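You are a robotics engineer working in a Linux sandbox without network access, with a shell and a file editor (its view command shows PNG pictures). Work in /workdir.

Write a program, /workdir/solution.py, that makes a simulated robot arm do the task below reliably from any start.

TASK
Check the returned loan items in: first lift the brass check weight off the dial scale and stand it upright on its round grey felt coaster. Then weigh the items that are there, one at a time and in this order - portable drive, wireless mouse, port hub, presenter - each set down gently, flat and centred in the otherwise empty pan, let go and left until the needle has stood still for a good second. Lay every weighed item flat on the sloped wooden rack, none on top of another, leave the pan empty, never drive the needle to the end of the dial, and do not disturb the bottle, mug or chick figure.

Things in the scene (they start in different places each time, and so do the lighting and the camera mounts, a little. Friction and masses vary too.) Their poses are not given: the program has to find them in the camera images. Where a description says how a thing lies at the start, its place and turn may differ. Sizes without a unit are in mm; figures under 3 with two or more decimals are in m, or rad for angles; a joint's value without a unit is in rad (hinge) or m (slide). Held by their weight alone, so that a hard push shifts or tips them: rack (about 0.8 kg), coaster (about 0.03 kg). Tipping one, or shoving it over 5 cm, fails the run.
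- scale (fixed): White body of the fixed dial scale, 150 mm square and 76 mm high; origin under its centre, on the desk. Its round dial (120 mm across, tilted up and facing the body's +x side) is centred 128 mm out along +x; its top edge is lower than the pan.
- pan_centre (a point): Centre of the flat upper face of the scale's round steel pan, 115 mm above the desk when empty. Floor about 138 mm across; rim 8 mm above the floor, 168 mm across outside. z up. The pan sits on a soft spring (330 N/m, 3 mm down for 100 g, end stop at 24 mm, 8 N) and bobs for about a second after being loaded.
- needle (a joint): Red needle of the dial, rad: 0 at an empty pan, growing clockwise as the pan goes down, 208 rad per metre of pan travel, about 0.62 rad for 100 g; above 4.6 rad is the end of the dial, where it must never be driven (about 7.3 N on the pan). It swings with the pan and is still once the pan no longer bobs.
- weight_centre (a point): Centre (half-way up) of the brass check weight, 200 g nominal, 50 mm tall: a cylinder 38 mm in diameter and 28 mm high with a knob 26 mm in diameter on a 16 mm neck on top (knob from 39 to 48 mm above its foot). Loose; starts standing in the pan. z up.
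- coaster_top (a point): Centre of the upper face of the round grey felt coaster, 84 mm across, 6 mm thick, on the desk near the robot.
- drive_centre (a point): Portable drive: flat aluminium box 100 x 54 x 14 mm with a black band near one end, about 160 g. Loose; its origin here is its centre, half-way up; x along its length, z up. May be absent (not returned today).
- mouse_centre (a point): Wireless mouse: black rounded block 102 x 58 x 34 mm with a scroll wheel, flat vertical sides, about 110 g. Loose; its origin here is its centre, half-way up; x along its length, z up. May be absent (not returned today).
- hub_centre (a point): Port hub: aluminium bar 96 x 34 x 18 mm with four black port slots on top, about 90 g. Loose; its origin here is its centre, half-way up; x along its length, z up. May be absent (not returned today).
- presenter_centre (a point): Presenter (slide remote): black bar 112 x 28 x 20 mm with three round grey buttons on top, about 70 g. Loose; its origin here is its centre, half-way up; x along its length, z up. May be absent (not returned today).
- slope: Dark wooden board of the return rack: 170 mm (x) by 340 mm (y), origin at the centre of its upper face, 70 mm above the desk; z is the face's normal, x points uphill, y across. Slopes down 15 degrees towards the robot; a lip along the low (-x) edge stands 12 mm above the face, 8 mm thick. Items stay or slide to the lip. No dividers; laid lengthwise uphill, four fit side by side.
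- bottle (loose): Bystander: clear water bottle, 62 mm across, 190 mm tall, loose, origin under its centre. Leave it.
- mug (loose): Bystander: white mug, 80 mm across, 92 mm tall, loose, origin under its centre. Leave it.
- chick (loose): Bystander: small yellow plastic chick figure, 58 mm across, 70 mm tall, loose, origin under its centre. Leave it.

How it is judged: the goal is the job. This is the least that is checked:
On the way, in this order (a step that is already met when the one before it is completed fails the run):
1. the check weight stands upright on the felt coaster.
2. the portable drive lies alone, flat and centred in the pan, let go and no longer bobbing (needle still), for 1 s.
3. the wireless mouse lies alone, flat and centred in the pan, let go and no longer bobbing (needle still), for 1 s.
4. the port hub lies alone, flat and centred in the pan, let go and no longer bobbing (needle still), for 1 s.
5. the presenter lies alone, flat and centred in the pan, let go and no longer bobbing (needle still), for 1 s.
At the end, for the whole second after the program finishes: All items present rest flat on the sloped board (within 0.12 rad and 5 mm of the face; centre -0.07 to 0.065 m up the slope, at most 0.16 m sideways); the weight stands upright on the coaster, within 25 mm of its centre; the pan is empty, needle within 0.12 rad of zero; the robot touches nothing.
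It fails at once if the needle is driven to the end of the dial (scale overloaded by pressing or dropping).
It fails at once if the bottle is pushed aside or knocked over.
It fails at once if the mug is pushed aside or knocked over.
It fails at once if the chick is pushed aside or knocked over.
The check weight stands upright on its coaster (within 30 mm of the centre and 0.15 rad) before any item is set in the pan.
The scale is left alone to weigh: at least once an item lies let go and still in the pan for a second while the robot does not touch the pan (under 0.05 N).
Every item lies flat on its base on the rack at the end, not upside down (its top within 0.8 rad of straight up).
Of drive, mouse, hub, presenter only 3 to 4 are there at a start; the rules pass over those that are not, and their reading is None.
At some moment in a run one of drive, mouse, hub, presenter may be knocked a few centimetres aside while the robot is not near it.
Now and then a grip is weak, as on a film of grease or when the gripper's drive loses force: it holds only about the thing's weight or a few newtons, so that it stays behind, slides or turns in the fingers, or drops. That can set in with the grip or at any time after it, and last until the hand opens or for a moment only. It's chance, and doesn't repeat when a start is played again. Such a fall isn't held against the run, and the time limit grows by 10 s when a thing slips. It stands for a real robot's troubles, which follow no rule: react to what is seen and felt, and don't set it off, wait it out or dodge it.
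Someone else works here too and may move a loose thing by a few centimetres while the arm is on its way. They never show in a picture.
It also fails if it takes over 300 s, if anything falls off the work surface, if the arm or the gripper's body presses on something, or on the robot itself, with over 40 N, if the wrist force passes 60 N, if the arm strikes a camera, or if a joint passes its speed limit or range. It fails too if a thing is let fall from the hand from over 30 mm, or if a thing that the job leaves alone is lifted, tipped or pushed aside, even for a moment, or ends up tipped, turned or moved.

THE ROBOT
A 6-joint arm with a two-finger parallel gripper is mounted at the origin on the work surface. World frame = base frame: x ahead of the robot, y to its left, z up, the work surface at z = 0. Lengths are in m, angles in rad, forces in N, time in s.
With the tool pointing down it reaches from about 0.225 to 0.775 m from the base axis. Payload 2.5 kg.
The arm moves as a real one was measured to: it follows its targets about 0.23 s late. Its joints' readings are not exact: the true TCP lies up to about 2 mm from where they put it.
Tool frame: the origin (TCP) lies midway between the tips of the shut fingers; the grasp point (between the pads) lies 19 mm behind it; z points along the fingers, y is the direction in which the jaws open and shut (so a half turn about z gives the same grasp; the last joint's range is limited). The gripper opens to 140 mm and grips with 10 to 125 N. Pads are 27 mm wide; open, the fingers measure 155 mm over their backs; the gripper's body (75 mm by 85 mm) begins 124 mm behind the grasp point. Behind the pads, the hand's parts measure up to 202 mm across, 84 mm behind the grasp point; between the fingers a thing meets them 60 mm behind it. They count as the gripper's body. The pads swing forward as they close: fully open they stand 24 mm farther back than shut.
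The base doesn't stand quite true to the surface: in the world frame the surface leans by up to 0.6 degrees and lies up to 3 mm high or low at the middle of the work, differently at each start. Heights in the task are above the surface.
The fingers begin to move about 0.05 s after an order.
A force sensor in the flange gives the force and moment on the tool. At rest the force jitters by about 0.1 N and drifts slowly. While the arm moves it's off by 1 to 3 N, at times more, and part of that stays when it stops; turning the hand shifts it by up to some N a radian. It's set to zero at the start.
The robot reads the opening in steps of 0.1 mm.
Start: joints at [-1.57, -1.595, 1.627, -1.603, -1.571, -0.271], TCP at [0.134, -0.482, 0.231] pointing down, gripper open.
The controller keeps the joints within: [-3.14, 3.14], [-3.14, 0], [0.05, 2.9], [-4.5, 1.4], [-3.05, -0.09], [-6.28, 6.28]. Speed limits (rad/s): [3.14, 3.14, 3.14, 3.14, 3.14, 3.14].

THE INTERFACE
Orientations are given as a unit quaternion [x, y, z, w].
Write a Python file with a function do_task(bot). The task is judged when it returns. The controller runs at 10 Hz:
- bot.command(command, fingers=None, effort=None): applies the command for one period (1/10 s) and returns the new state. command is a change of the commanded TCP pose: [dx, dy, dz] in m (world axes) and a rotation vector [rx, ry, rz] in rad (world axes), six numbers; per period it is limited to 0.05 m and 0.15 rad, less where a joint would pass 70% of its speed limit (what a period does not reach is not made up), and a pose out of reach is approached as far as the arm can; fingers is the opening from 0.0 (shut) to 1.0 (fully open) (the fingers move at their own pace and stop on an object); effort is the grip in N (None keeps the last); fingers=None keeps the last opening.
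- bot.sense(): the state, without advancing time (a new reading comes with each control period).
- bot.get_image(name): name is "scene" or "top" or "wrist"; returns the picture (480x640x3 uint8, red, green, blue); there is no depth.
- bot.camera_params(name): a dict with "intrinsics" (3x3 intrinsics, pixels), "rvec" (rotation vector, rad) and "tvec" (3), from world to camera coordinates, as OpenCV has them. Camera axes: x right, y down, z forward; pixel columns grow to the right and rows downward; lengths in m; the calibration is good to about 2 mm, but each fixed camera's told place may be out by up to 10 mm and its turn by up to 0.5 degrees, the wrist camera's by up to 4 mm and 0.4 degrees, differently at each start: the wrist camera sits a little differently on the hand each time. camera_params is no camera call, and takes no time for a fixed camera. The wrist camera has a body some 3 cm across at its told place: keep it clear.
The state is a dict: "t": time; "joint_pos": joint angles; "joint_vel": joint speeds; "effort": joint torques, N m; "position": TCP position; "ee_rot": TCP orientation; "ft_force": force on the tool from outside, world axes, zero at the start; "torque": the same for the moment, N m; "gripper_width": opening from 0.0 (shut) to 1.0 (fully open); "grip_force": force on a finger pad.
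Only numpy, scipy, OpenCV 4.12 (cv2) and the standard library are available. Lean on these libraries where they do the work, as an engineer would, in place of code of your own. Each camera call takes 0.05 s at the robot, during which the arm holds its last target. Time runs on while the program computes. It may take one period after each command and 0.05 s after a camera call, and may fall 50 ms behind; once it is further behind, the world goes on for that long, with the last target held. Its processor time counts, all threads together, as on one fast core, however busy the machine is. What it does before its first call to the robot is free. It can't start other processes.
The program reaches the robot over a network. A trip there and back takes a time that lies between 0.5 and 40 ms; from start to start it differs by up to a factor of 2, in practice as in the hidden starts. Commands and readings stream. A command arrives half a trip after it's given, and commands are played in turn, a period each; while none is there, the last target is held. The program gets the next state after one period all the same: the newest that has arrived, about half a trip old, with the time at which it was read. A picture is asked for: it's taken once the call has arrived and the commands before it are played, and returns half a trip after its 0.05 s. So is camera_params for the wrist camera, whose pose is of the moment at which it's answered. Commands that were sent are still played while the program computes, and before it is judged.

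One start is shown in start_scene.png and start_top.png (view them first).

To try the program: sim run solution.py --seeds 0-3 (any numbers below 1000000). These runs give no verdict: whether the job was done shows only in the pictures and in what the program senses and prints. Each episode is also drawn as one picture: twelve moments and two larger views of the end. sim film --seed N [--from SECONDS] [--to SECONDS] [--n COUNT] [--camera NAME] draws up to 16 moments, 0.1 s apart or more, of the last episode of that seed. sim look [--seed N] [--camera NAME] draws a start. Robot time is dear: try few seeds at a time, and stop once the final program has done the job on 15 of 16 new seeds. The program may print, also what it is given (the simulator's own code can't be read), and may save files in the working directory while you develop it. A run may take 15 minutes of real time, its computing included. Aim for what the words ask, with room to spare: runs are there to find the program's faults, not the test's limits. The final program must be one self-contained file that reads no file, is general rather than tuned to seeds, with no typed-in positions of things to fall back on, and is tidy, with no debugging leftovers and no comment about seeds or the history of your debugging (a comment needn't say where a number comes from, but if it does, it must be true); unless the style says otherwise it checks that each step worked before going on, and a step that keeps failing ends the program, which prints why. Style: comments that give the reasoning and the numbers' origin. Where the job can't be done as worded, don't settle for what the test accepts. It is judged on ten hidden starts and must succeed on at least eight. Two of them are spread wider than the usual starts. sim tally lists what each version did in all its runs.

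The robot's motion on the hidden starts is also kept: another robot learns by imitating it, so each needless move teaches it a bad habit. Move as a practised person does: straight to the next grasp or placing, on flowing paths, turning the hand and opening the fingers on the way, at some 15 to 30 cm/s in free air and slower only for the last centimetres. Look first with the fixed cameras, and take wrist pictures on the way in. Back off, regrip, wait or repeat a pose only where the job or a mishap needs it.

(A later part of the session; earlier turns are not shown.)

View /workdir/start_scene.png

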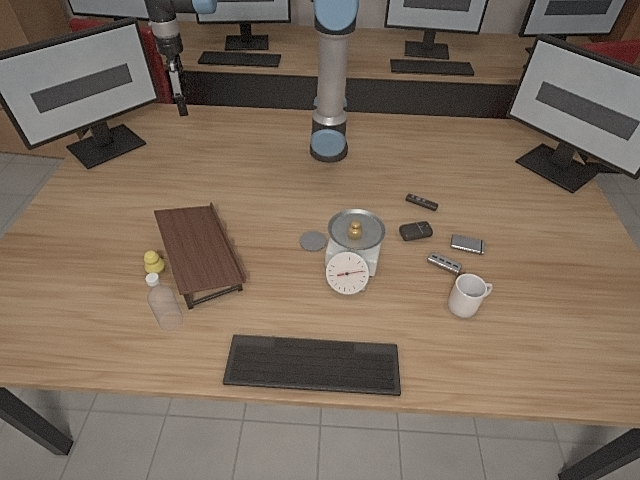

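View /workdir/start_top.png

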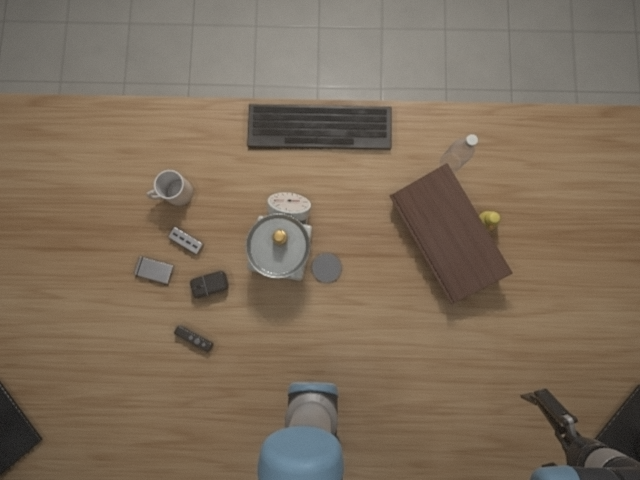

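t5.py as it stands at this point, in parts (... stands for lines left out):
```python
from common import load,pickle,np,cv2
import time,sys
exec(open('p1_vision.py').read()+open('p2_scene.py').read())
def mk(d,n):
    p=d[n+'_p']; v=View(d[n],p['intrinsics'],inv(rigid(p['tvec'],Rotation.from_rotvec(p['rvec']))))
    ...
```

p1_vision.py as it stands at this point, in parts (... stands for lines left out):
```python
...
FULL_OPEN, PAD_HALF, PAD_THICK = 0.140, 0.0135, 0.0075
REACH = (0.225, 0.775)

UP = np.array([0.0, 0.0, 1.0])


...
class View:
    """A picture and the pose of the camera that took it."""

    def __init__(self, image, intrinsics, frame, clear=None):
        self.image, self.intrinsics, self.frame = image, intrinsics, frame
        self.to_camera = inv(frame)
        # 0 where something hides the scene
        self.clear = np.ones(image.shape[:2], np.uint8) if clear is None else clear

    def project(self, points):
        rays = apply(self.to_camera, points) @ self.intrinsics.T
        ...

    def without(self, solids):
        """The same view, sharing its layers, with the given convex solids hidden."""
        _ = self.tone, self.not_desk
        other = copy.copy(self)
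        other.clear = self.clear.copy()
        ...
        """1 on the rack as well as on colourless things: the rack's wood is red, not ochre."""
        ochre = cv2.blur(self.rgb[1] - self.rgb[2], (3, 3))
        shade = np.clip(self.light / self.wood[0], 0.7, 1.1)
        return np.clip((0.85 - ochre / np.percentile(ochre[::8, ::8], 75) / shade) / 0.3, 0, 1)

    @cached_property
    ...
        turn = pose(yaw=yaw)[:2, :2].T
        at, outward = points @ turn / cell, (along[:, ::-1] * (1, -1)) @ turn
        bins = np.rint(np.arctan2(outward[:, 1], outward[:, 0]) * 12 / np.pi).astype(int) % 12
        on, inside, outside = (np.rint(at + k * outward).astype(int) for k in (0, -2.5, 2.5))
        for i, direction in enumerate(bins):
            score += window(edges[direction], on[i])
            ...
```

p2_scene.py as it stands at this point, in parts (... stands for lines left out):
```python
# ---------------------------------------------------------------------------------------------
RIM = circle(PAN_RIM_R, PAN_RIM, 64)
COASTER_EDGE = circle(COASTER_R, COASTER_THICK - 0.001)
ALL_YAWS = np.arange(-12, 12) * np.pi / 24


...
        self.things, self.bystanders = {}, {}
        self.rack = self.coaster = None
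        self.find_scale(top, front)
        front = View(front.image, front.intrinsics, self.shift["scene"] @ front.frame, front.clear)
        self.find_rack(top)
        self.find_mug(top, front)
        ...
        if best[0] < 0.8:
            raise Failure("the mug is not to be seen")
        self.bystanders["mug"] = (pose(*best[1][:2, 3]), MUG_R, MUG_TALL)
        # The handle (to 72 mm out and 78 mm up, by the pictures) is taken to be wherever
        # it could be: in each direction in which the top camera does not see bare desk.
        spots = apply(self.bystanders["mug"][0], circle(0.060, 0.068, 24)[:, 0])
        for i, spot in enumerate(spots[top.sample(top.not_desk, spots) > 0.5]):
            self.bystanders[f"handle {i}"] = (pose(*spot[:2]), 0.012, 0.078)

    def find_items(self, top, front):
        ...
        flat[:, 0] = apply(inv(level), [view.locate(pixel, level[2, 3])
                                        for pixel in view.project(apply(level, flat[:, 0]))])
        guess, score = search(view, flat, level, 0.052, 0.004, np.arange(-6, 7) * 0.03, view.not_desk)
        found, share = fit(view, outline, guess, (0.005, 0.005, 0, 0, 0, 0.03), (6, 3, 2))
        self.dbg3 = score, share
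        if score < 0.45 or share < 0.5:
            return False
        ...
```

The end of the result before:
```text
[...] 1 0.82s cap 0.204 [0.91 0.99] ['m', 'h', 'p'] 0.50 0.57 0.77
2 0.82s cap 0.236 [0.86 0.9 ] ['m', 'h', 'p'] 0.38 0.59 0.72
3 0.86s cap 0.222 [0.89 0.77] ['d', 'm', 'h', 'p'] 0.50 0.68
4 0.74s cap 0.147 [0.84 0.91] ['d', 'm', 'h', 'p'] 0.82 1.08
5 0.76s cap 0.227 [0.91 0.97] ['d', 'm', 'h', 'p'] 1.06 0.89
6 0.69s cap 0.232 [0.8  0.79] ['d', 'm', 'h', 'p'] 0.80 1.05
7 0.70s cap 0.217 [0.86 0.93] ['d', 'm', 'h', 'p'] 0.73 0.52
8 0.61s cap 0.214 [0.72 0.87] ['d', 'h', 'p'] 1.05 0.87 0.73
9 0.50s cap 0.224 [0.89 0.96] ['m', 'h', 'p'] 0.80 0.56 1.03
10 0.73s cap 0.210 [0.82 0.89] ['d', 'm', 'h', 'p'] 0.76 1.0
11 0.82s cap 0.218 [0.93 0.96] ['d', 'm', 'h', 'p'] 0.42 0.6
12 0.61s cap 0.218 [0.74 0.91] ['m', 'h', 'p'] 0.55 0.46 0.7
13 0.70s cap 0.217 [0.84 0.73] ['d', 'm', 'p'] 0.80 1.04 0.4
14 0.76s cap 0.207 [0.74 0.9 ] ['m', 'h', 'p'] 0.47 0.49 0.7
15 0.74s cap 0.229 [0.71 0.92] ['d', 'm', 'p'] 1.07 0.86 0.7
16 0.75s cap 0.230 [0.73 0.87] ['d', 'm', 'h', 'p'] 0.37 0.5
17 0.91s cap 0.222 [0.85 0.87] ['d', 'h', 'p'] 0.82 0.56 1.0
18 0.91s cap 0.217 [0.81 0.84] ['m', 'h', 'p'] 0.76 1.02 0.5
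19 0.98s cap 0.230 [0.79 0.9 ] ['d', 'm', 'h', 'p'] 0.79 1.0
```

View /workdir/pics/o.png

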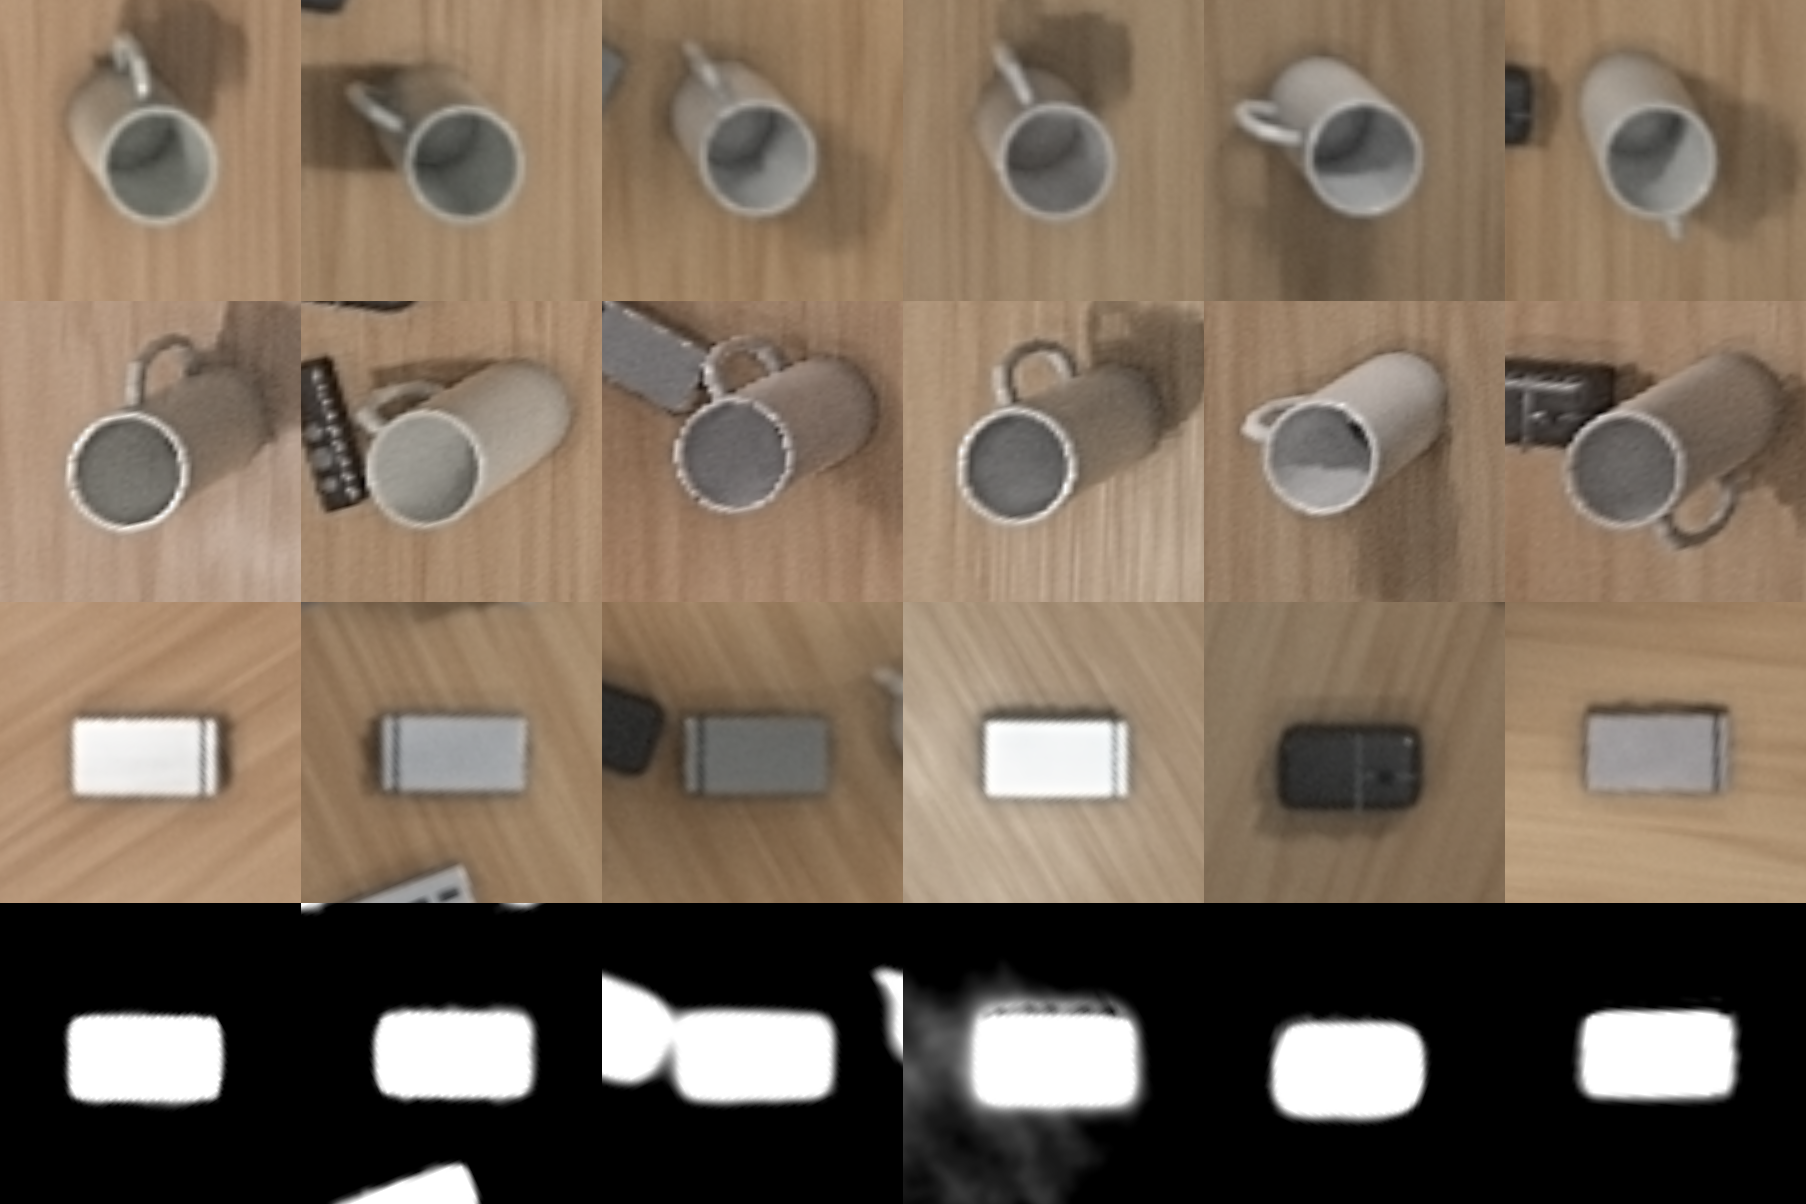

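```bash
cd /workdir; python3 - <<'E'
t=open('p1_vision.py').read()
t=t.replace("np.clip((0.85 - ochre","np.clip((0.78 - ochre").replace("for k in (0, -2.5, 2.5)","for k in (0, -2.5, 3.5)")
open('p1_vision.py','w').write(t)
t=open('p2_scene.py').read()
t=t.replace("(to 72 mm out","(to 77 mm out").replace("(pose(*spot[:2]), 0.012, 0.078)","(pose(*spot[:2]), 0.017, 0.078)").replace("top.sample(top.not_desk, spots) > 0.5","top.sample(top.not_desk, spots) > 0.25")
t+='''
    def see_pan(self, view, load):
        """Measure the pan, sunk by `load` m, from close by, and with it the fixed cameras' error."""
        sunk = self.pan @ pose(z=-load)
        guess, score = search(view, RIM, sunk, 0.03, 0.002, region=view.not_desk)
        # Highlights on the rim shift its bright edges; the step in colour stays put.
        found, share = fit(view, RIM, guess, (0.005, 0.005, 0.005, 0, 0, 0), (6, 4, 4), view.warmth)
        log("pan", found[:3, 3] + load * UP, score, share)
        if score < 0.35 or share < 0.3:
            return False
        change = pose(*(found[:2, 3] - self.pan[:2, 3]))
        self.shift = {name: change @ shift for name, shift in self.shift.items()}
        height = found[2, 3] + load + SEEN_LOW["pan"]
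        self.desk.learn(found, height - PAN_HEIGHT, 0.0012)
        lift = pose(z=self.desk.height(found) + PAN_HEIGHT - self.pan[2, 3])
        self.pan, self.scale, self.rack = (lift @ change @ f for f in (self.pan, self.scale, self.rack))
        self.coaster = lift @ change @ self.coaster
        for thing in self.things.values():
            thing.frame = lift @ change @ thing.frame
        self.bystanders = {name: (change @ frame, radius, tall)
                           for name, (frame, radius, tall) in self.bystanders.items()}
        return True

    def see_coaster(self, view):
        view = view.without(self.solids())
        guess, score = search(view, COASTER_EDGE, self.coaster, 0.06, 0.002, region=view.grey)
        found, share = fit(view, COASTER_EDGE, guess, (0.004, 0.004, 0.004, 0, 0, 0), (5, 4, 4),
                           view.warmth)
        log("coaster", found[:3, 3], score, share, self.desk.height(found))
        if score < 0.5 or share < 0.6:
            return False
        if view.sample(view.clear, apply(found, COASTER_EDGE[:, 0])).mean() > 0.7:
            self.desk.learn(found, found[2, 3] + SEEN_LOW["coaster"], 0.002)
        self.coaster = self.desk.under(guess if view.fixed else found)
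        return True

    def seek_item(self, view, item, frame, on, reach):
        """Best pose and score of an item lying near `frame` on the desk, the rack or the pan."""
        view = view.without(self.solids(item, scale=on != "pan")
                            + [self.coaster_solid()] + [self.rack_solid()] * (on == "desk"))
        region = {"desk": view.not_desk, "rack": view.grey, "pan": None}[on]
        guess, score = search(view, item.outline(), frame, reach, 0.0025 if view.fixed else 0.002,
                              ALL_YAWS, region)
        found, _ = fit(view, item.outline((16, 8)), guess, (0.004, 0.004, 0, 0, 0, 0.1),
                       (3, 2) if view.fixed else (6, 3, 3))
        return found, score

    def see_item(self, view, item, reach=0.06):
        """Update an item's pose, if it shows well enough near its last place."""
        frame = self.desk.under(item.frame) if item.on == "desk" else item.frame
        found, score = self.seek_item(view, item, frame, item.on, reach)
        log("see", item.name, item.on, "fixed" * view.fixed, (inv(frame) @ found)[:3, 3],
            wrap(yaw_of(inv(frame) @ found), np.pi), score)
        if score < 0.6:
            return False
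        item.frame = found
        return True

    def learn_desk_height(self, view, item):
        """An aluminium item's size in the picture tells its distance; black ones have no crisp edge."""
        if item.on == "desk" and item.name not in BLACK and item.size == ITEMS[item.name]:
            found, share = fit(view, item.outline((20, 16)), item.frame,
                               (0.004, 0.004, 0.005, 0, 0, 0.1), (5, 4, 4), view.warmth)
            log("height", item.name, found[2, 3], share, self.desk.height(found))
            if share > 0.8 and abs(found[2, 3] - item.frame[2, 3]) < 0.008:
                self.desk.learn(found, found[2, 3] + SEEN_LOW[item.name], 0.002)
                item.frame = self.desk.under(item.frame)

    def needle(self, image):
        """The needle's angle in a scene picture, or None if it does not show."""
        cell, cells = 0.001, 50
        grid = np.array([[cell, 0, -cells * cell], [0, cell, -cells * cell], [0, 0, 1]])
        face = cv2.warpPerspective(image, self.dial_to_pixels @ grid, (2 * cells + 1,) * 2,
                                   flags=cv2.INTER_LINEAR | cv2.WARP_INVERSE_MAP).astype(np.float32)
        y, x = np.mgrid[-cells:cells + 1, -cells:cells + 1] * cell
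        up, right, radius = -x, y, np.hypot(x, y)       # as seen by someone facing the dial
        inner = radius < 0.042                          # the marks lie farther out
        ink = np.clip(0.9 - face[..., 1] / np.median(face[..., 1][inner]), 0, None) * inner
        red = (face[..., 0] - face[..., 1])[inner]
        if red.max() - np.median(red) < 8 or ink.sum() < 10:
            return None
        # The line through tail and tip does not depend on knowing the hub's place exactly.
        spread = np.cov([up[inner], right[inner]], aweights=ink[inner])
        angle = 0.5 * np.arctan2(2 * spread[0, 1], spread[0, 0] - spread[1, 1])
        # Only the tip reaches past 30 mm.
        along = up * np.cos(angle) + right * np.sin(angle)
        angle += np.pi * ((ink * along)[radius > 0.03].sum() < 0)
        return (angle - self.needle_zero + 0.8) % (2 * np.pi) - 0.8

    # ---- room to move ------------------------------------------------------------------------

    def obstacles(self, but=()):
        """Rounded upright prisms: x, y, yaw, half length, half width, radius, top, top's slope."""
        def prism(frame, a, b, radius, top, slope=0.0):
            return [*frame[:2, 3], yaw_of(frame), a, b, radius, frame[2, 3] + top, slope]

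        a, b = RACK_HALF
        rows = {
            "pan": prism(self.pan, 0, 0, PAN_RIM_R, PAN_RIM),
            "body": prism(self.scale, 0.070, 0.070, 0.005, 0.076),
            "dial": prism(self.scale @ pose(0.115), 0.03, 0.04, 0.02, 0.113),
            "rack": prism(self.rack, a, b, 0, 0, np.tan(RACK_SLOPE)),
            "lip": prism(self.rack @ pose(LIP_THICK / 2 - a), LIP_THICK / 2, b, 0, LIP_HIGH),
            "coaster": prism(self.coaster, 0, 0, COASTER_R, COASTER_THICK),
        }
        for name, (frame, radius, tall) in self.bystanders.items():
            # Touching one fails the job, so they are given a wider berth.
            rows[name] = prism(frame, 0, 0, radius + 0.008, tall + 0.01)
        for thing in self.things.values():
            if thing.on not in ("hand", None):
                length, width, height = thing.size
                rows[thing.name] = prism(thing.frame, length / 2 - 0.003, width / 2 - 0.003, 0.003,
                                         height, thing.frame[2, 0])
        return np.array([row for name, row in rows.items() if name not in but], np.float32)


def clearance(prisms, frames, points):
    """For each frame, the least distance from the points, carried in it, to any prism."""
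    frames = np.reshape(frames, (-1, 4, 4))
    world = (points @ frames[:, :3, :3].transpose(0, 2, 1) + frames[:, None, :3, 3]).astype(np.float32)
    x, y, yaw, a, b, radius, top, slope = prisms.T
    dx, dy = world[..., :1] - x, world[..., 1:2] - y
    u, v = dx * np.cos(yaw) + dy * np.sin(yaw), dy * np.cos(yaw) - dx * np.sin(yaw)
    du, dv = np.abs(u) - a, np.abs(v) - b
    beside = np.hypot(np.maximum(du, 0), np.maximum(dv, 0)) + np.minimum(np.maximum(du, dv), 0) - radius
    above = world[..., 2:] - top - slope * np.clip(u, -a, a)
    gaps = np.hypot(np.maximum(beside, 0), np.maximum(above, 0)) + np.minimum(np.maximum(beside, above), 0)
    return gaps.min(axis=(1, 2))


def hand_points(width):
    """Points on the hand's outside, in the tool frame (compare hand_parts)."""
    inner, tip = width / 2, -swing(width)
    pad, link = np.linspace(-PAD_HALF, PAD_HALF, 3), (-0.019, 0.019)
    finger = [box_corners(pad, (inner, inner + PAD_THICK), (tip,)),
              box_corners(pad, (inner + 0.016,), (tip - 0.042,)),
              box_corners(pad, (inner + 0.033,), (tip - 0.068,)),
              box_corners(link, (inner + 0.033,), (tip - 0.086,))]
    for share in (0.33, 0.67, 1.0):
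        finger.append(finger[3] * (1 - share) + share * box_corners(link, (0.068,), (-0.155,)))
    finger = np.vstack(finger)
    body = box_corners((-0.0375, 0.0375), (-0.0425, 0, 0.0425), (-0.143,))
    camera = box_corners((0.095,), (0.0, 0.05), (-0.2,))
    return np.vstack([finger, finger * (1, -1, 1), body, camera])
'''
t=t.replace('''ALL_YAWS =''','''SEEN_LOW = {"pan": 0.0025, "coaster": 0.0025, "drive": 0.0025, "hub": 0.0025}
ALL_YAWS =''')
t=t.replace("front = View(front.image, front.intrinsics, self.shift[\"scene\"] @ front.frame, front.clear)","front = front.moved(self.shift[\"scene\"])")
t=t.replace('''        found, share = fit(view, outline, guess, (0.005, 0.005, 0, 0, 0, 0.03), (6, 3, 2))
''','''        found, share = fit(view, outline, guess, (0.005, 0.005, 0 if view.fixed else 0.003, 0, 0, 0.03),
                           (6, 3, 2))
        log("rack", found[:3, 3], yaw_of(found), score, share, self.desk.height(found) + RACK_HEIGHT)
''')
open('p2_scene.py','w').write(t)
t=open('p1_vision.py').read()
t=t.replace('''    def __init__(self, image, intrinsics, frame, clear=None):
        self.image, self.intrinsics, self.frame = image, intrinsics, frame
''','''    def __init__(self, image, intrinsics, frame, fixed=True):
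        self.image, self.intrinsics, self.frame, self.fixed = image, intrinsics, frame, fixed
''').replace('''        # 0 where something hides the scene
        self.clear = np.ones(image.shape[:2], np.uint8) if clear is None else clear
''','''        self.clear = np.ones(image.shape[:2], np.uint8)     # 0 where something hides the scene

    def moved(self, change):
        other = copy.copy(self)
        other.frame = change @ self.frame
        other.to_camera = inv(other.frame)
        return other
''').replace("_ = self.tone, self.not_desk","_ = self.tone, self.not_desk, self.grey")
t=t.replace("UP = np.array","def log(*a): pass\n\n\nUP = np.array")
open('p1_vision.py','w').write(t)
E
cat > p3_arm.py <<'E'


# ---------------------------------------------------------------------------------------------
# The arm
# ---------------------------------------------------------------------------------------------
PERIOD = 0.1
CRUISE, ACCELERATION, BRAKING = 0.28, 0.7, 0.22     # gentler braking: slow only on arrival
METRES_PER_RAD = 0.26       # holds turning to 1.1 rad/s, which with the base's swing added stays
                            # under the 2.2 rad/s at which the controller would cut a command short
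PASSING_GAP = 0.015
# Lifts the heaviest thing several times over, yet lets it slide in the pads rather than press
# hard if it meets a surface early: the arm itself is so stiff that 2 mm too deep makes 60 N.
GRIP = 16.0
DOWN = np.diag([1.0, -1.0, -1.0, 1.0])      # tool frame pointing down into a frame's xy plane


def smooth(u):
    u = np.clip(u, 0, 1)
    return u * u * (3 - 2 * u)


def turn_between(a, b):
    return Rotation.from_matrix(b[:3, :3] @ a[:3, :3].T).as_rotvec()


def blend(a, b, shares):
    """Poses at the given shares of the way from a to b."""
    shares = np.atleast_1d(shares)[:, None]
    out = np.tile(np.eye(4), (len(shares), 1, 1))
    out[:, :3, :3] = Rotation.from_rotvec(shares * turn_between(a, b)).as_matrix() @ a[:3, :3]
    out[:, :3, 3] = a[:3, 3] + shares * (b[:3, 3] - a[:3, 3])
    return out


def arch(start, goal, lift, rise, drop, land):
    """Poses along a path: `lift` straight up, over, `land` straight down, with rounded corners.

    The corners stand `rise` above the start and `drop` above the goal. The hand turns only
    between the straight ends, which are the first and the last 8 poses.
    """
    a, b = start[:3, 3], goal[:3, 3]
    first, second = a + rise * UP, b + drop * UP
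    span = np.linalg.norm(second - first)
    leg = (second - first) * min(0.5, 0.14 / max(span, 1e-6))
    t = np.arange(1, 13)[:, None] / 12

    def corner(p, q, r):
        return (1 - t) ** 2 * p + 2 * t * (1 - t) * q + t ** 2 * r

    over = np.vstack([corner(a + lift * UP, first, first + leg),
                      first + leg + t * (second - first - 2 * leg),
                      corner(second - leg, second, b + land * UP)])
    radius = np.hypot(over[:, 0], over[:, 1])       # go round the base, not through it
    nearest = min(REACH[0] + 0.04, np.hypot(*a[:2]), np.hypot(*b[:2]))
    over[:, :2] *= np.maximum(nearest / radius, 1)[:, None]
    run = np.cumsum(np.linalg.norm(np.diff(over, axis=0, prepend=[a + lift * UP]), axis=1) + 1e-5)
    frames = blend(start, goal, np.r_[np.zeros(8), smooth(run / run[-1]), np.ones(8)])
    frames[:, :3, 3] = np.vstack([np.linspace(a, a + lift * UP, 8), over,
                                  np.linspace(b + land * UP, b, 9)[1:]])
    return frames


def timed(frames, speed):
    """One pose per period along a path, starting at `speed` and ending at rest."""
    turns = Rotation.from_matrix(frames[:, :3, :3])
    moves = np.diff(frames[:, :3, 3], axis=0)
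    steps = np.maximum(np.linalg.norm(moves, axis=1),
                       METRES_PER_RAD * (turns[1:] * turns[:-1].inv()).magnitude()) + 1e-7
    knots = np.r_[0, np.cumsum(steps)]
    run = np.linspace(0, knots[-1], 150)
    place = np.stack([np.interp(run, knots, frames[:, k, 3]) for k in range(3)], axis=1)
    bend = np.linalg.norm(ndimage.gaussian_filter1d(
        np.gradient(np.gradient(place, run, axis=0), run, axis=0), 2, axis=0), axis=1)
    left = run[-1] - run
    limit = np.minimum(CRUISE, np.sqrt(ACCELERATION / (bend + 1e-3)))
    limit = np.minimum(limit, np.sqrt(2 * BRAKING * left + 2 * ACCELERATION * np.maximum(left - 0.05, 0)))
    limit[0] = speed
    # No faster anywhere than can be reached from, or brought down to, the limit anywhere else.
    pace = np.sqrt((limit ** 2 + 2 * ACCELERATION * np.abs(run[:, None] - run)).min(axis=1))
    times = np.r_[0, np.cumsum(2 * np.diff(run) / (pace[1:] + pace[:-1] + 1e-9))]
    count = max(int(np.ceil(times[-1] / PERIOD)), 1)
    at = np.interp(np.arange(1, count + 1) / count * times[-1], times, run)
    out = np.tile(np.eye(4), (count, 1, 1))
    out[:, :3, :3] = Slerp(knots, turns)(np.minimum(at, knots[-1])).as_matrix()
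    out[:, :3, 3] = np.stack([np.interp(at, knots, frames[:, k, 3]) for k in range(3)], axis=1)
    return list(out)


class Arm:
    """The robot as absolute poses, and pictures with their cameras' poses."""

    def __init__(self, bot):
        self.bot, self.state = bot, bot.sense()
        self.target, self.speed, self.opening = self.tool, 0.0, self.width
        self.cameras = {}
        for name in ("top", "scene", "wrist"):
            told = bot.camera_params(name)
            frame = inv(rigid(np.ravel(told["tvec"]), Rotation.from_rotvec(np.ravel(told["rvec"]))))
            self.cameras[name] = (np.array(told["intrinsics"]), frame)
        self.mount = self.measure_mount()

    @staticmethod
    def tool_in(state):
        return rigid(state["position"], Rotation.from_quat(state["ee_rot"]))

    @property
    def tool(self):
        return self.tool_in(self.state)

    @property
    def width(self):
        return self.state["gripper_width"] * FULL_OPEN

    def measure_mount(self):
        """The wrist camera's true pose on the hand, from where it sees the open fingertips."""
        intrinsics, frame = self.cameras["wrist"]
        told = inv(self.tool) @ frame
        view, tip = View(self.bot.get_image("wrist"), intrinsics, np.eye(4)), -swing(self.width)
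        edges = []
        for y in (-self.width / 2, self.width / 2):
            edges += [line((-0.0125, y, tip), (0.0125, y, tip), 14),
                      line((PAD_HALF, y, tip), (PAD_HALF, y + 0.0065 * np.sign(y), tip), 8)]
        edges, seen = np.concatenate(edges), inv(told)
        edges = np.stack([apply(seen, edges[:, 0]), edges[:, 1] @ seen[:3, :3].T], axis=1)
        error, share = fit(view, edges, np.eye(4), [0.003] * 3 + [0.004] * 3, (14, 8, 4, 2, 2),
                           view.light / 100)
        log("mount", error[:3, 3], share)
        return told @ inv(error) if share > 0.6 else told

    def step(self, frame=None, opening=None):
        frame = self.target if frame is None else frame
        if opening is not None:
            self.opening = min(opening, FULL_OPEN)
        shift = frame[:3, 3] - self.target[:3, 3]
        self.state = self.bot.command(np.r_[shift, turn_between(self.target, frame)],
                                      self.opening / FULL_OPEN, GRIP)
        self.target, self.speed = frame, np.linalg.norm(shift) / PERIOD

    def picture(self, name):
        """A picture, and the tool's pose when it was taken: 0.05 s before the call's end."""
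        before = self.bot.sense()
        image = self.bot.get_image(name)
        after = self.state = self.bot.sense()
        share = np.clip(1 - 0.05 / max(after["t"] - before["t"], 0.05), 0, 1)
        return image, blend(self.tool_in(before), self.tool_in(after), share)[0]

    def look(self, name):
        image, tool = self.picture(name)
        intrinsics, frame = self.cameras[name]
        if name == "wrist":
            view = View(image, intrinsics, tool @ self.mount, fixed=False)
            parts = [apply(tool, part) for part in hand_parts(self.width)]
        else:
            view, parts = View(image, intrinsics, frame), arm_parts(self.state)
        for part in parts:
            view.hide(part)
        return view
E
cat > p4_job.py <<'E'


# ---------------------------------------------------------------------------------------------
# The job
# ---------------------------------------------------------------------------------------------
class Mishap(Exception):
    """Something went wrong that a fresh look and another try can put right."""


class Goal:
    """Where the tool is to go, the opening to arrive with, and the least approach heights."""

    def __init__(self, tool, opening, land, drop, room=PASSING_GAP, choice=None):
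        self.tool, self.opening, self.land, self.drop = tool, opening, land, drop
        self.room, self.choice = room, choice       # clearance there; which option was taken


class Job:
    def __init__(self, bot):
        self.arm = Arm(bot)
        self.scene = Scene(self.arm.look("top"), self.arm.look("scene"))
        self.held = self.in_hand = None     # the thing in the hand, and its pose in the tool frame
        self.held_width = 0.0
        self.lift, self.room = 0.0, PASSING_GAP     # how to leave the place the hand is at
        self.pan_measured = False
        self.check_load = self.scene.needle(self.arm.picture("scene")[0])
        log("start needle", self.check_load)

    def look(self, name):
        view = self.arm.look(name)
        if self.held:
            self.held.frame = (view.frame @ inv(self.arm.mount) if name == "wrist"
                               else self.arm.tool) @ self.in_hand
        return view if name == "wrist" else view.moved(self.scene.shift[name])

    def read_needle(self):
        image, tool = self.arm.picture("scene")
        return self.scene.needle(image), tool

    # ---- moving ------------------------------------------------------------------------------

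    def body(self, opening):
        """Points on the hand and on what it holds."""
        if not self.held:
            return hand_points(opening)
        length, width, _ = self.held.size
        base = np.vstack([rectangle(length, width, counts=(3, 2))[:, 0], self.held.corners()[::2]])
        return np.vstack([hand_points(self.held_width), apply(self.in_hand, base)])

    def route(self, goal):
        """The lowest arch to the goal that passes everything at a safe distance."""
        start, prisms = self.arm.target, self.scene.obstacles()
        points = self.body(max(goal.opening, self.arm.opening))
        lift, rise, land, drop = self.lift, self.lift + 0.04 * (self.lift > 0), goal.land, goal.drop
        if not self.lift and apart(start, goal.tool) < 0.08:    # already on the way down
            height = start[2, 3] - goal.tool[2, 3]
            drop = max(min(drop, height), land + 0.005)
        for _ in range(14):
            frames = arch(start, goal.tool, lift, rise, drop, land)
            over = frames[8:-8:2]
            from_start, from_goal = (np.linalg.norm(over[:, :2, 3] - f[:2, 3], axis=1)
                                     for f in (start, goal.tool))
            # A tight place cannot be left or entered with more room than it has.
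            need = np.minimum(PASSING_GAP, np.minimum(self.room - 0.002 + 0.3 * from_start,
                                                      goal.room - 0.002 + 0.3 * from_goal))
            short = need - clearance(prisms, over, points)
            if short.max() <= 0:
                log("route", lift, rise, drop, land)
                return timed(frames, self.arm.speed)
            worst = short.argmax()
            share = from_start[worst] / (from_start[worst] + from_goal[worst] + 1e-9)
            if share < 0.65:
                lift, rise = lift + 0.012, rise + 0.02
            if share > 0.35:
                land, drop = land + 0.012, drop + 0.02
        raise Failure("no clear way to the next place")

    def step(self, frame=None, opening=None):
        self.arm.step(frame, opening)
        if self.held and self.arm.width < self.held_width - 0.006:
            raise Mishap(f"the {self.held.name} slipped out of the fingers")

    def travel(self, plan, look=None, looks=(), stop_short=0.0):
        """Go to plan()'s goal, calling look() at each of the given distances and aiming anew.

        Returns the goal, `stop_short` above which the hand is left still moving if that is given.
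        """
        arm, goal, looks = self.arm, plan(None), list(looks)
        path, floor = self.route(goal), arm.target[2, 3] + self.lift - 0.004
        replans, forces = 0, []
        while path:
            frame = path.pop(0)
            if stop_short and np.linalg.norm(frame[:3, 3] - goal.tool[:3, 3]) < stop_short:
                return goal
            if self.lift and arm.tool[2, 3] > floor or apart(arm.tool, arm.target) > 0.01:
                self.lift = 0.0         # out of the place just left: the fingers may move
            self.step(frame, None if self.lift or self.held else goal.opening)
            distance = np.linalg.norm(arm.tool[:3, 3] - goal.tool[:3, 3])
            forces.append(arm.state["ft_force"][2])
            if distance < 0.04 and self.touched(forces):
                return self.stop_on_contact(goal)
            if looks and distance < looks[0] and not self.lift:
                looks = [d for d in looks[1:] if d < distance - 0.02]
                look(self.look("wrist"))
                old, goal = goal, plan(goal)
                shift, turn = goal.tool[:3, 3] - old.tool[:3, 3], turn_between(old.tool, goal.tool)
                log("aim", distance, shift, turn[2], goal.room, goal.choice)
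                if np.linalg.norm(shift) + 0.06 * np.linalg.norm(turn) < 0.1 * distance:
                    # A small correction is faded in over the first half of what is left.
                    for i, frame in enumerate(path):
                        share = smooth((i + 1) / max(len(path) // 2, 1))
                        frame[:3, 3] += share * shift
                        frame[:3, :3] = Rotation.from_rotvec(share * turn).as_matrix() @ frame[:3, :3]
                else:
                    replans += 1
                    if replans > 4:
                        raise Mishap("the goal keeps changing")
                    self.room = min(PASSING_GAP, clearance(self.scene.obstacles(), arm.target,
                                                           self.body(arm.opening))[0])
                    path = self.route(goal)
        # The arm trails its targets by 0.23 s: let it arrive.
        for wait in range(15):
            if np.linalg.norm(arm.tool[:3, 3] - goal.tool[:3, 3]) < 0.0012:
                break
            if wait == 8:       # a command was cut short, and the difference is not made up
                arm.target = arm.tool
            self.step(goal.tool)
            forces.append(arm.state["ft_force"][2])
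            if self.touched(forces):
                return self.stop_on_contact(goal)
        else:
            raise Mishap("the arm does not reach its goal")
        return goal

    @staticmethod
    def touched(forces):
        """The force reading wanders by up to 3 N, but slowly: contact is a quick rise."""
        return len(forces) > 3 and forces[-1] - np.median(forces[-6:-1]) > 5.0

    def stop_on_contact(self, goal):
        early = self.arm.tool[2, 3] - goal.tool[2, 3]
        log("CONTACT", early, self.arm.state["ft_force"])
        goal.tool = pose(z=0.0005 if self.held else 0.004) @ self.arm.tool
        for _ in range(3):
            self.step(goal.tool)
        if early > (0.025 if self.held else 0.006):
            self.lift = 0.04
            raise Mishap("the hand met something on the way down")
        return goal

    # ---- picking up --------------------------------------------------------------------------

    def plan_item_grasp(self, item, before):
        """Across the item's middle; off the middle, or opened less, where neighbours crowd it."""
        length, width, height = item.size
        tips = max(0.0045, 0.28 * height)       # clear of the surface by 3 times its uncertainty
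        prisms = self.scene.obstacles(but=(item.name, item.on, "coaster") + ("body", "dial") * (item.on == "pan"))
        wish = yaw_of(before.tool if before else self.arm.target if item.on == "pan" else self.scene.rack)
        options = []
        for turned, span, slides in ((0, width, (0, -0.008, 0.008, -0.016, 0.016, -0.024, 0.024)),
                                     (1, length, (0,))):
            yaw = turned * np.pi / 2
            yaw += np.pi * (abs(wrap(yaw_of(item.frame) + yaw - wish)) > np.pi / 2)
            tools = [item.frame @ pose(yaw=yaw) @ pose(slide, 0, tips - swing(span)) @ DOWN
                     for slide in slides]
            for play in (0.012, 0.008, 0.005):
                rooms = clearance(prisms, tools, hand_points(span + 2 * play))
                for slide, tool, room in zip(slides, tools, rooms):
                    choice = (turned, slide, play)
                    merit = (min(room, 0.008) - 0.12 * abs(slide) + 0.3 * play - 0.008 * turned
                             + 0.0015 * bool(before and before.choice == choice))
                    options.append((merit, Goal(tool, span + 2 * play, height + 0.018, 0.14, room, choice)))
        return max(options, key=lambda option: option[0])[1]

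    def weight_yaw(self, stand, wish, but):
        """The weight is round: take the yaw nearest `wish` that leaves the hand room at `stand`."""
        yaws = wish + np.arange(-12, 13) * np.pi / 24
        tools = [pose(*stand[:3, 3], yaw) @ pose(z=0.008) @ DOWN for yaw in yaws]
        rooms = clearance(self.scene.obstacles(but), tools, hand_points(2 * WEIGHT_R + 0.024))
        best = np.argmax(np.minimum(rooms, 0.018) - 0.003 * np.abs(yaws - wish))
        return yaws[best], rooms[best]

    def plan_weight_grasp(self, weight, before):
        """Low round its body, and already turned as the hand must be at the coaster."""
        yaw = yaw_of(before.tool) if before else self.weight_yaw(
            self.scene.coaster @ pose(z=COASTER_THICK), yaw_of(self.arm.target), ("weight", "coaster"))[0]
        room = PASSING_GAP
        if weight.on != "pan":
            yaw, room = self.weight_yaw(weight.frame, yaw, ("weight", "coaster", weight.on))
        tool = pose(*weight.frame[:3, 3], yaw) @ pose(z=0.008 - swing(2 * WEIGHT_R)) @ DOWN
        return Goal(tool, 2 * WEIGHT_R + 0.028, WEIGHT_TALL + 0.01, 0.14, room, (0, 0, 0))

    def look_at(self, thing, view):
        scene = self.scene
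        if thing.name == "weight":
            if thing.on == "pan":
                self.pan_measured |= scene.see_pan(view, (self.check_load or 1.24) / NEEDLE_PER_M)
            seen = scene.see_weight(view, 0.06)
        else:
            seen = scene.see_item(view, thing)
            if seen:
                scene.learn_desk_height(view, thing)
            for other in scene.items:
                if other is not thing and other.on == thing.on and apart(other.frame, thing.frame) < 0.13:
                    scene.see_item(view, other, 0.045)
        self.sighted = seen
        if not seen and np.linalg.norm(self.arm.tool[:3, 3] - thing.frame[:3, 3]) < 0.095:
            raise Mishap(f"the {thing.name} is not where it was")

    def pick(self, thing):
        planner = self.plan_weight_grasp if thing.name == "weight" else self.plan_item_grasp
        goal, arm = planner(thing, None), self.arm
        off = inv(arm.target) @ goal.tool
        if (abs(off[0, 3]) < 0.006 and abs(off[1, 3]) < 0.004 and abs(off[2, 3]) < 0.008
                and np.linalg.norm(turn_between(arm.target, goal.tool)) < 0.08):
            # The open fingers are round it already; only their height may want a touch.
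            if abs(off[2, 3]) > 0.0015:
                for _ in range(3):
                    self.step(goal.tool)
        else:
            goal = self.travel(lambda before: planner(thing, before),
                               lambda view: self.look_at(thing, view), (0.135, 0.075))
        span = thing.size[0 if goal.choice[0] else 1]
        self.step(opening=0.0)
        for _ in range(8):
            before = arm.width
            self.step()
            if abs(arm.width - before) < 0.0005:
                break
        log("grip", thing.name, arm.width, arm.state["grip_force"], arm.tool[:3, 3])
        self.lift, self.room = 0.02, goal.room
        if abs(arm.width - span) > 0.003:
            self.step(opening=goal.opening)
            self.lift = thing.size[2] + 0.015
            raise Mishap(f"the fingers closed to {1000 * arm.width:.0f} mm on the {thing.name}")
        # Closing centres the thing between the pads and squares it to them.
        x, _, z = (inv(arm.target) @ thing.frame)[:3, 3]
        self.in_hand = pose(x, 0, z) @ DOWN @ pose(yaw=goal.choice[0] * np.pi / 2)
        self.held, self.held_width, thing.on = thing, arm.width, "hand"

    # ---- putting down ------------------------------------------------------------------------

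    def let_go(self, on, play):
        thing, self.held = self.held, None
        thing.frame, thing.on = self.arm.target @ self.in_hand, on
        self.step(opening=self.held_width + 2 * play)
        self.step()
        if self.arm.width < self.held_width + play:
            self.step()
        self.lift = thing.size[2] + 0.008

    def stand_on_coaster(self, weight):
        scene = self.scene

        def plan(before):
            top = scene.desk.under(scene.coaster) @ pose(z=COASTER_THICK + 0.0008)
            yaw, room = self.weight_yaw(top, yaw_of(before.tool if before else self.arm.target),
                                        ("weight", "coaster"))
            return Goal(pose(*top[:3, 3], yaw) @ inv(self.in_hand), 0.0, 0.03, 0.1, room)

        goal = self.travel(plan, scene.see_coaster, (0.14, 0.07))
        self.let_go("coaster", 0.010)
        self.room = min(goal.room, 0.008)

    def set_in_pan(self, item):
        """Lower the item until the needle shows that the pan bears it, so that it hardly bobs."""
        scene, arm = self.scene, self.arm
        now = yaw_of(arm.target)
        yaw = now + 0.5 * wrap(yaw_of(scene.rack) - now)    # half of the turn towards the rack
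        tool = pose(*scene.pan[:3, 3], yaw) @ inv(self.in_hand)
        self.travel(lambda _: Goal(tool, 0.0, 0.02, 0.045), stop_short=0.012)
        sag, touch, met = SAG_PER_KG * MASS[item.name], tool[2, 3], False
        for _ in range(25):
            angle, at = self.read_needle()
            log("needle", angle, at[2, 3] - tool[2, 3], arm.target[2, 3] - tool[2, 3], arm.state["ft_force"][2])
            if angle is not None and angle > 0.15:
                touch, met = at[2, 3] + angle / NEEDLE_PER_M, True
            elif not met and at[2, 3] < touch - 0.001:
                touch -= 0.002
                if touch < tool[2, 3] - 0.012:
                    raise Mishap("the needle does not answer")
            if met and abs(arm.tool[2, 3] - (touch - sag)) < 0.001:
                break
            self.step(pose(z=max(touch - sag, arm.target[2, 3] - 0.005) - tool[2, 3]) @ tool)
        log("touch", item.name, touch - tool[2, 3])
        self.let_go("pan", 0.012)
        item.frame = pose(*item.frame[:2, 3], scene.pan[2, 3] - sag, yaw_of(item.frame))

    def weigh(self, item):
        """Wait, fingers open and clear, until the needle has stood still for a good second."""
        scene, arm = self.scene, self.arm
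        chores = [lambda: scene.see_item(self.look("wrist"), item, 0.04), self.refresh]
        began, readings = arm.state["t"], []
        while arm.state["t"] < began + 8:
            angle, _ = self.read_needle()
            now = arm.state["t"]
            if angle is None or readings and abs(angle - np.median([a for _, a in readings])) > 0.05:
                readings = []
            if angle is not None:
                readings.append((now, angle))
            # The pan bobs for about a second, and at the end too finely for the camera to see.
            if readings and now > max(readings[0][0] + 1.4, began + 2.3):
                break
            if chores and now > began + 0.5:
                chores.pop(0)()
            self.step()
        else:
            raise Mishap("the needle does not come to rest")
        angle = np.median([a for _, a in readings])
        log("weigh", item.name, np.array([a for _, a in readings]))
        grams = 1000 * angle / NEEDLE_PER_M / SAG_PER_KG
        if not 0.5 < grams / (1000 * MASS[item.name]) < 1.7:
            raise Mishap(f"the scale shows {grams:.0f} g for the {item.name}")
        item.frame[2, 3] = scene.pan[2, 3] - angle / NEEDLE_PER_M
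        if apart(item.frame, scene.pan) > 0.012:
            raise Mishap(f"the {item.name} lies off the pan's centre")
        item.grams = grams
        print(f"{item.name}: {grams:.0f} g")

    def plan_slot(self, item, before):
        """Lengthwise uphill just above the lip, filling the rack from its far end."""
        scene, (length, width, _) = self.scene, item.size
        far = np.sign(scene.rack[:2, 1] @ scene.rack[:2, 3])
        # Four items with 30 mm between them, room for a finger, take 264 of the 340 mm.
        edges = [far * (inv(scene.rack) @ other.frame)[1, 3] - other.size[1] / 2 - 0.030
                 for other in scene.items if other.on == "rack"]
        wish = far * (min(edges, default=0.132) - width / 2)
        wish = before.choice if before else wish
        offsets = wish + np.arange(-60, 61) * 0.005
        offsets = offsets[np.abs(offsets) < min(0.145, RACK_HALF[1] - width / 2 - 0.005)]
        uphill = -RACK_HALF[0] + LIP_THICK + 0.006 + length / 2
        tools = np.array([scene.rack @ pose(uphill, y, 0.001) @ inv(self.in_hand) for y in offsets])
        points = np.vstack([self.body(0), hand_points(self.held_width + 0.014)])
        rooms = clearance(scene.obstacles(but=("rack", "lip")), tools, points)
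        beyond = np.maximum(np.hypot(tools[:, 0, 3], tools[:, 1, 3]) - REACH[1] + 0.01, 0)
        best = np.argmax(np.minimum(rooms, 0.010) - 0.02 * np.abs(offsets - wish) - beyond)
        if rooms[best] < 0.002:
            raise Failure(f"no room on the rack for the {item.name}")
        return Goal(tools[best], 0.0, 0.025, 0.07, rooms[best], offsets[best])

    def lay_on_rack(self, item):
        def look(view):
            self.scene.see_rack(view.without(self.scene.solids()))
            for other in self.scene.items:
                if other.on == "rack":
                    self.scene.see_item(view, other, 0.045)

        goal = self.travel(lambda before: self.plan_slot(item, before), look, (0.1,))
        self.let_go("rack", 0.007)
        self.room = min(goal.room, 0.005)

    def refresh(self, places=("desk", "rack")):
        """Take in whatever has been moved, as far as the top camera sees it."""
        view = self.look("top")
        if "rack" in places:
            self.scene.see_rack(view.without(self.scene.solids()))
        for item in self.scene.items:
            if item.on in places:
                self.scene.see_item(view, item)

    def run(self):
        scene = self.scene
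        weight = scene.things["weight"]
        self.pick(weight)
        self.stand_on_coaster(weight)
        zero = self.read_needle()[0]
        log("zero", zero)
        scene.needle_zero += zero
        for item in scene.items:
            self.pick(item)
            self.set_in_pan(item)
            self.weigh(item)
            self.pick(item)
            self.lay_on_rack(item)
        away = pose(z=0.09) @ self.arm.target
        for frame in timed(blend(self.arm.target, away, np.linspace(0, 1, 5)), 0):
            self.step(frame)
        self.look("wrist"); self.look("top")


def do_task(bot):
    Job(bot).run()
E
cat > devtail.py <<'E'

import pickle as _pk, os as _os, traceback as _tb, time as _time
_real=do_task
class _Bot:
    def __init__(s,b):
        s.b=b; k='%d'%(int(abs(b.camera_params('top')['tvec']).sum()*1e7)); print('KEY',k)
        s.f=open('/workdir/logs/h%s.pkl'%k,'wb',buffering=0); s.t=open('/workdir/logs/h%s.txt'%k,'w',buffering=1)
    def w(s,*r): s.f.write(_pk.dumps(r))
    def command(s,c,f=None,e=None):
        r=s.b.command(c,f,e); s.w('cmd',c,f,r); return r
    def sense(s):
        r=s.b.sense(); s.w('sense',r); return r
    def get_image(s,n):
        r=s.b.get_image(n); s.w('img',n,r,s.b.sense()); return r
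    def camera_params(s,n):
        r=s.b.camera_params(n); s.w('par',n,r); return r
def do_task(bot):
    global log,print
    B=_Bot(bot); np.set_printoptions(precision=4,suppress=True,linewidth=200)
    def log(*a): B.t.write('%6.2f '%bot.sense()['t']+' '.join('%.4f'%x if isinstance(x,(float,np.floating)) else str(x) for x in a)+'\n')
    import builtins
    def print(*a): builtins.print(*a); log('PRINT',*a)
    try: _real(B)
    except Exception: print(_tb.format_exc())
E
cat > go.sh <<'E'
#!/bin/bash
# usage: go.sh seeds [extra dev file]
mkdir -p logs; cat p1_vision.py p2_scene.py p3_arm.py p4_job.py $2 devtail.py > dev.py
sim run dev.py --seeds $1 > run.log 2>&1
python3 - <<'P'
import re,os
t=open('run.log').read()
for blk in re.split(r'(?m)^(?=seed \d+:)',t):
    m=re.match(r'seed (\d+):',blk); k=re.search(r'KEY (\d+)',blk)
    if m and k:
        for e in('pkl','txt'): os.rename(f'logs/h{k[1]}.{e}',f'logs/s{m[1]}.{e}')
print(re.sub(r'\(forces smoothed.*?\)','',t))
P
E
chmod +x go.sh; cat > t6.py <<'E'
exec(open('t5.py').read().split('ims=[]')[0])
for i in range(20):
    d=load(i); top,sc=mk(d,'top'),mk(d,'scene'); S=Scene(top,sc)
    print(i,[t.name[0] for t in S.items],np.sort(S.dbg.max(1))[::-1].round(2),S.needle(d['scene']),round(yaw_of(S.scale),2))
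E
python3 t6.py; ./go.sh 0; cat logs/s0.txt
```

```text
0 ['d', 'm', 'h', 'p'] [1.1  1.09 1.06 1.05] 1.2926738867724896 0.15
1 ['m', 'h', 'p'] [1.09 1.08 1.07] 1.2403936991397735 -0.09
2 ['m', 'h', 'p'] [1.1  1.09 1.02] 1.1008929409352637 -0.16
3 ['d', 'm', 'h', 'p'] [1.1  1.08 1.07 0.97] 1.2755329025928155 0.05
4 ['d', 'm', 'h', 'p'] [1.1  1.07 1.07 1.05 0.67] 1.246100337061322 -0.19
5 ['d', 'm', 'h', 'p'] [1.1  1.1  1.08 1.05] 1.1676471466401872 -0.08
6 ['d', 'm', 'h', 'p'] [1.09 1.07 1.06 1.06] 1.279438177484027 -0.04
7 ['d', 'm', 'h', 'p'] [1.1  1.1  1.09 1.08] 1.264947684898578 -0.13
8 ['d', 'h', 'p'] [1.1  1.09 1.07] 1.276795544585548 0.04
9 ['m', 'h', 'p'] [1.1  1.07 1.06] 1.145750759258458 0.15
10 ['d', 'm', 'h', 'p'] [1.08 1.08 1.04 1.   0.64] 1.1928958588831138 -0.0
11 ['d', 'm', 'h', 'p'] [1.08 1.06 0.98 0.93 0.58] 1.3300203986195747 -0.24
12 ['m', 'h', 'p'] [1.1  1.09 1.07] 1.2490715556959084 -0.18
13 ['d', 'm', 'p'] [1.1  1.05 1.04 0.56] 1.2211010875741202 -0.1
14 ['m', 'h', 'p'] [1.1  1.09 1.07] 1.2518157609226013 0.18
15 ['d', 'm', 'p'] [1.1  1.05 1.02] 1.2224878731623814 0.18
16 ['d', 'm', 'h', 'p'] [1.09 1.09 1.08 1.08] 1.1607514550900992 -0.1
17 ['d', 'h', 'p'] [1.1  0.99 0.99 0.58] 1.250081076921172 -0.03
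18 ['m', 'h', 'p'] [1.09 1.08 1.05] 1.0957678563603432 -0.19
19 ['d', 'm', 'h', 'p'] [1.08 1.07 1.06 1.01] 1.0084526074605462 -0.22
seed 0: ran (22.6 s, 0.63 s of it while the program computed)
  peaks : {'wrist_N': 52.98, 'joint_speed': 0.24}
  printed:
    KEY 17703016
    drive: 183 g
    Traceback (most recent call last):
      File "/workdir/dev.py", line 1373, in do_task
        try: _real(B)
             ~~~~~^^^
      File "/workdir/dev.py", line 1350, in do_task
        Job(bot).run()
        ~~~~~~~~~~~~^^
      File "/workdir/dev.py", line 1341, in run
        self.pick(item)
        ~~~~~~~~~^^^^^^
      File "/workdir/dev.py", line 1203, in pick
        raise Mishap(f"the fingers closed to {1000 * arm.width:.0f} mm on the {thing.name}")
    program.Mishap: the fingers closed to 6 mm on the drive
seed 0 drawn, picture: /workdir/pics/film_25_0.png
1 run

  0.07 mount [ 0.0015  0.0033 -0.0023] 1.0000
  0.40 rack [ 0.5758 -0.2784  0.07  ] -1.1649 0.8749 0.9572 0.0700
  0.89 start needle 1.2795
  0.89 route 0.0000 0.0000 0.1400 0.0600
  3.65 pan [0.4941 0.0776 0.1169] 0.4844 0.4853
  3.65 aim 0.1316 [-0.0061 -0.0028  0.0036] 0.0000 0.0150 (0, 0, 0)
  4.02 pan [0.495  0.0793 0.1156] 0.5620 0.5431
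  4.02 aim 0.0728 [ 0.0003  0.0016 -0.0003] 0.0000 0.0150 (0, 0, 0)
  5.22 grip weight 0.0364 19.8437 [0.4849 0.0767 0.1197]
  5.22 route 0.0320 0.0800 0.1400 0.0540
  6.58 coaster [ 0.5355 -0.0588  0.0012] 0.9131 1.0000 0.0031
  6.58 aim 0.1252 [ 0.0023 -0.001   0.0002] 0.0000 0.0413 None
  6.94 coaster [ 0.5353 -0.0601 -0.0005] 0.6861 1.0000 0.0033
  6.94 aim 0.0590 [-0.0002 -0.0013 -0.    ] 0.0000 0.0420 None
  8.01 zero 0.0429
  8.01 route 0.0820 0.1380 0.1400 0.0320
 10.78 see drive desk  [ 0.0035 -0.0036  0.    ] 0.0368 0.9993
 10.78 height drive -0.0022 0.9734 0.0039
 10.78 aim 0.1235 [-0.0012 -0.0049 -0.0018] 0.0368 0.1177 (0, 0, 0.012)
 11.14 see drive desk  [-0.0007 -0.      0.    ] -0.0048 0.9899
 11.14 height drive -0.0017 0.9573 0.0016
 11.14 aim 0.0608 [-0.0004  0.0005 -0.0003] -0.0048 0.1177 (0, 0, 0.012)
 12.24 grip drive 0.0531 20.3447 [0.4747 0.4588 0.004 ]
 12.24 route 0.0320 0.0800 0.0650 0.0320
 14.51 needle -0.0024 0.0362 0.0172 -0.6305
 14.68 needle 0.0028 0.0239 0.0122 -2.5781
 14.83 needle -0.0039 0.0162 0.0072 -1.9456
 15.00 needle -0.0089 0.0103 0.0022 -2.1579
 15.16 needle -0.0062 0.0052 -0.0028 -1.8925
 15.32 needle -0.0059 0.0002 -0.0048 -2.1150
 15.49 needle 0.0008 -0.0032 -0.0048 -2.1212
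 15.66 needle 0.1601 -0.0045 -0.0068 -2.2112
 15.82 needle 0.4382 -0.0060 -0.0085 -1.4180
 15.99 needle 0.7466 -0.0076 -0.0086 -0.5176
 15.99 touch drive -0.0040
 16.81 see drive pan  [-0.0076  0.002   0.    ] -0.0129 0.6130
 17.03 rack [ 0.5686 -0.2767  0.0734] -1.1659 0.9464 0.9600 0.0748
 17.03 see mouse desk fixed [ 0.0325 -0.0175  0.    ] -1.4399 0.2774
 17.03 see hub desk fixed [0.0007 0.0014 0.    ] -0.0474 0.5695
 17.03 see presenter desk fixed [0.045 0.055 0.   ] -0.2618 0.2417
 18.52 weigh drive [1.109  1.1378 1.1359 1.1311 1.1295 1.1214 1.1312 1.1332 1.1321 1.1315 1.1305]
 18.52 PRINT drive: 183 g
 18.52 route 0.0220 0.0620 0.1400 0.0320
 19.18 see drive pan  [ 0.0137 -0.0535  0.    ] -0.0040 0.7488
 19.18 aim 0.0443 [-0.0411 -0.037   0.    ] -0.0040 0.1206 (0, 0, 0.012)
 19.18 route 0.0000 0.0000 0.0931 0.0320
 21.18 grip drive 0.0016 20.3259 [0.4559 0.0501 0.1187]
 21.28 PRINT Traceback (most recent call last):
  File "/workdir/dev.py", line 1373, in do_task
    try: _real(B)
         ~~~~~^^^
  File "/workdir/dev.py", line 1350, in do_task
    Job(bot).run()
    ~~~~~~~~~~~~^^
  File "/workdir/dev.py", line 1341, in run
    self.pick(item)
    ~~~~~~~~~^^^^^^
  File "/workdir/dev.py", line 1203, in pick
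    raise Mishap(f"the fingers closed to {1000 * arm.width:.0f} mm on the {thing.name}")
program.Mishap: the fingers closed to 6 mm on the drive
```

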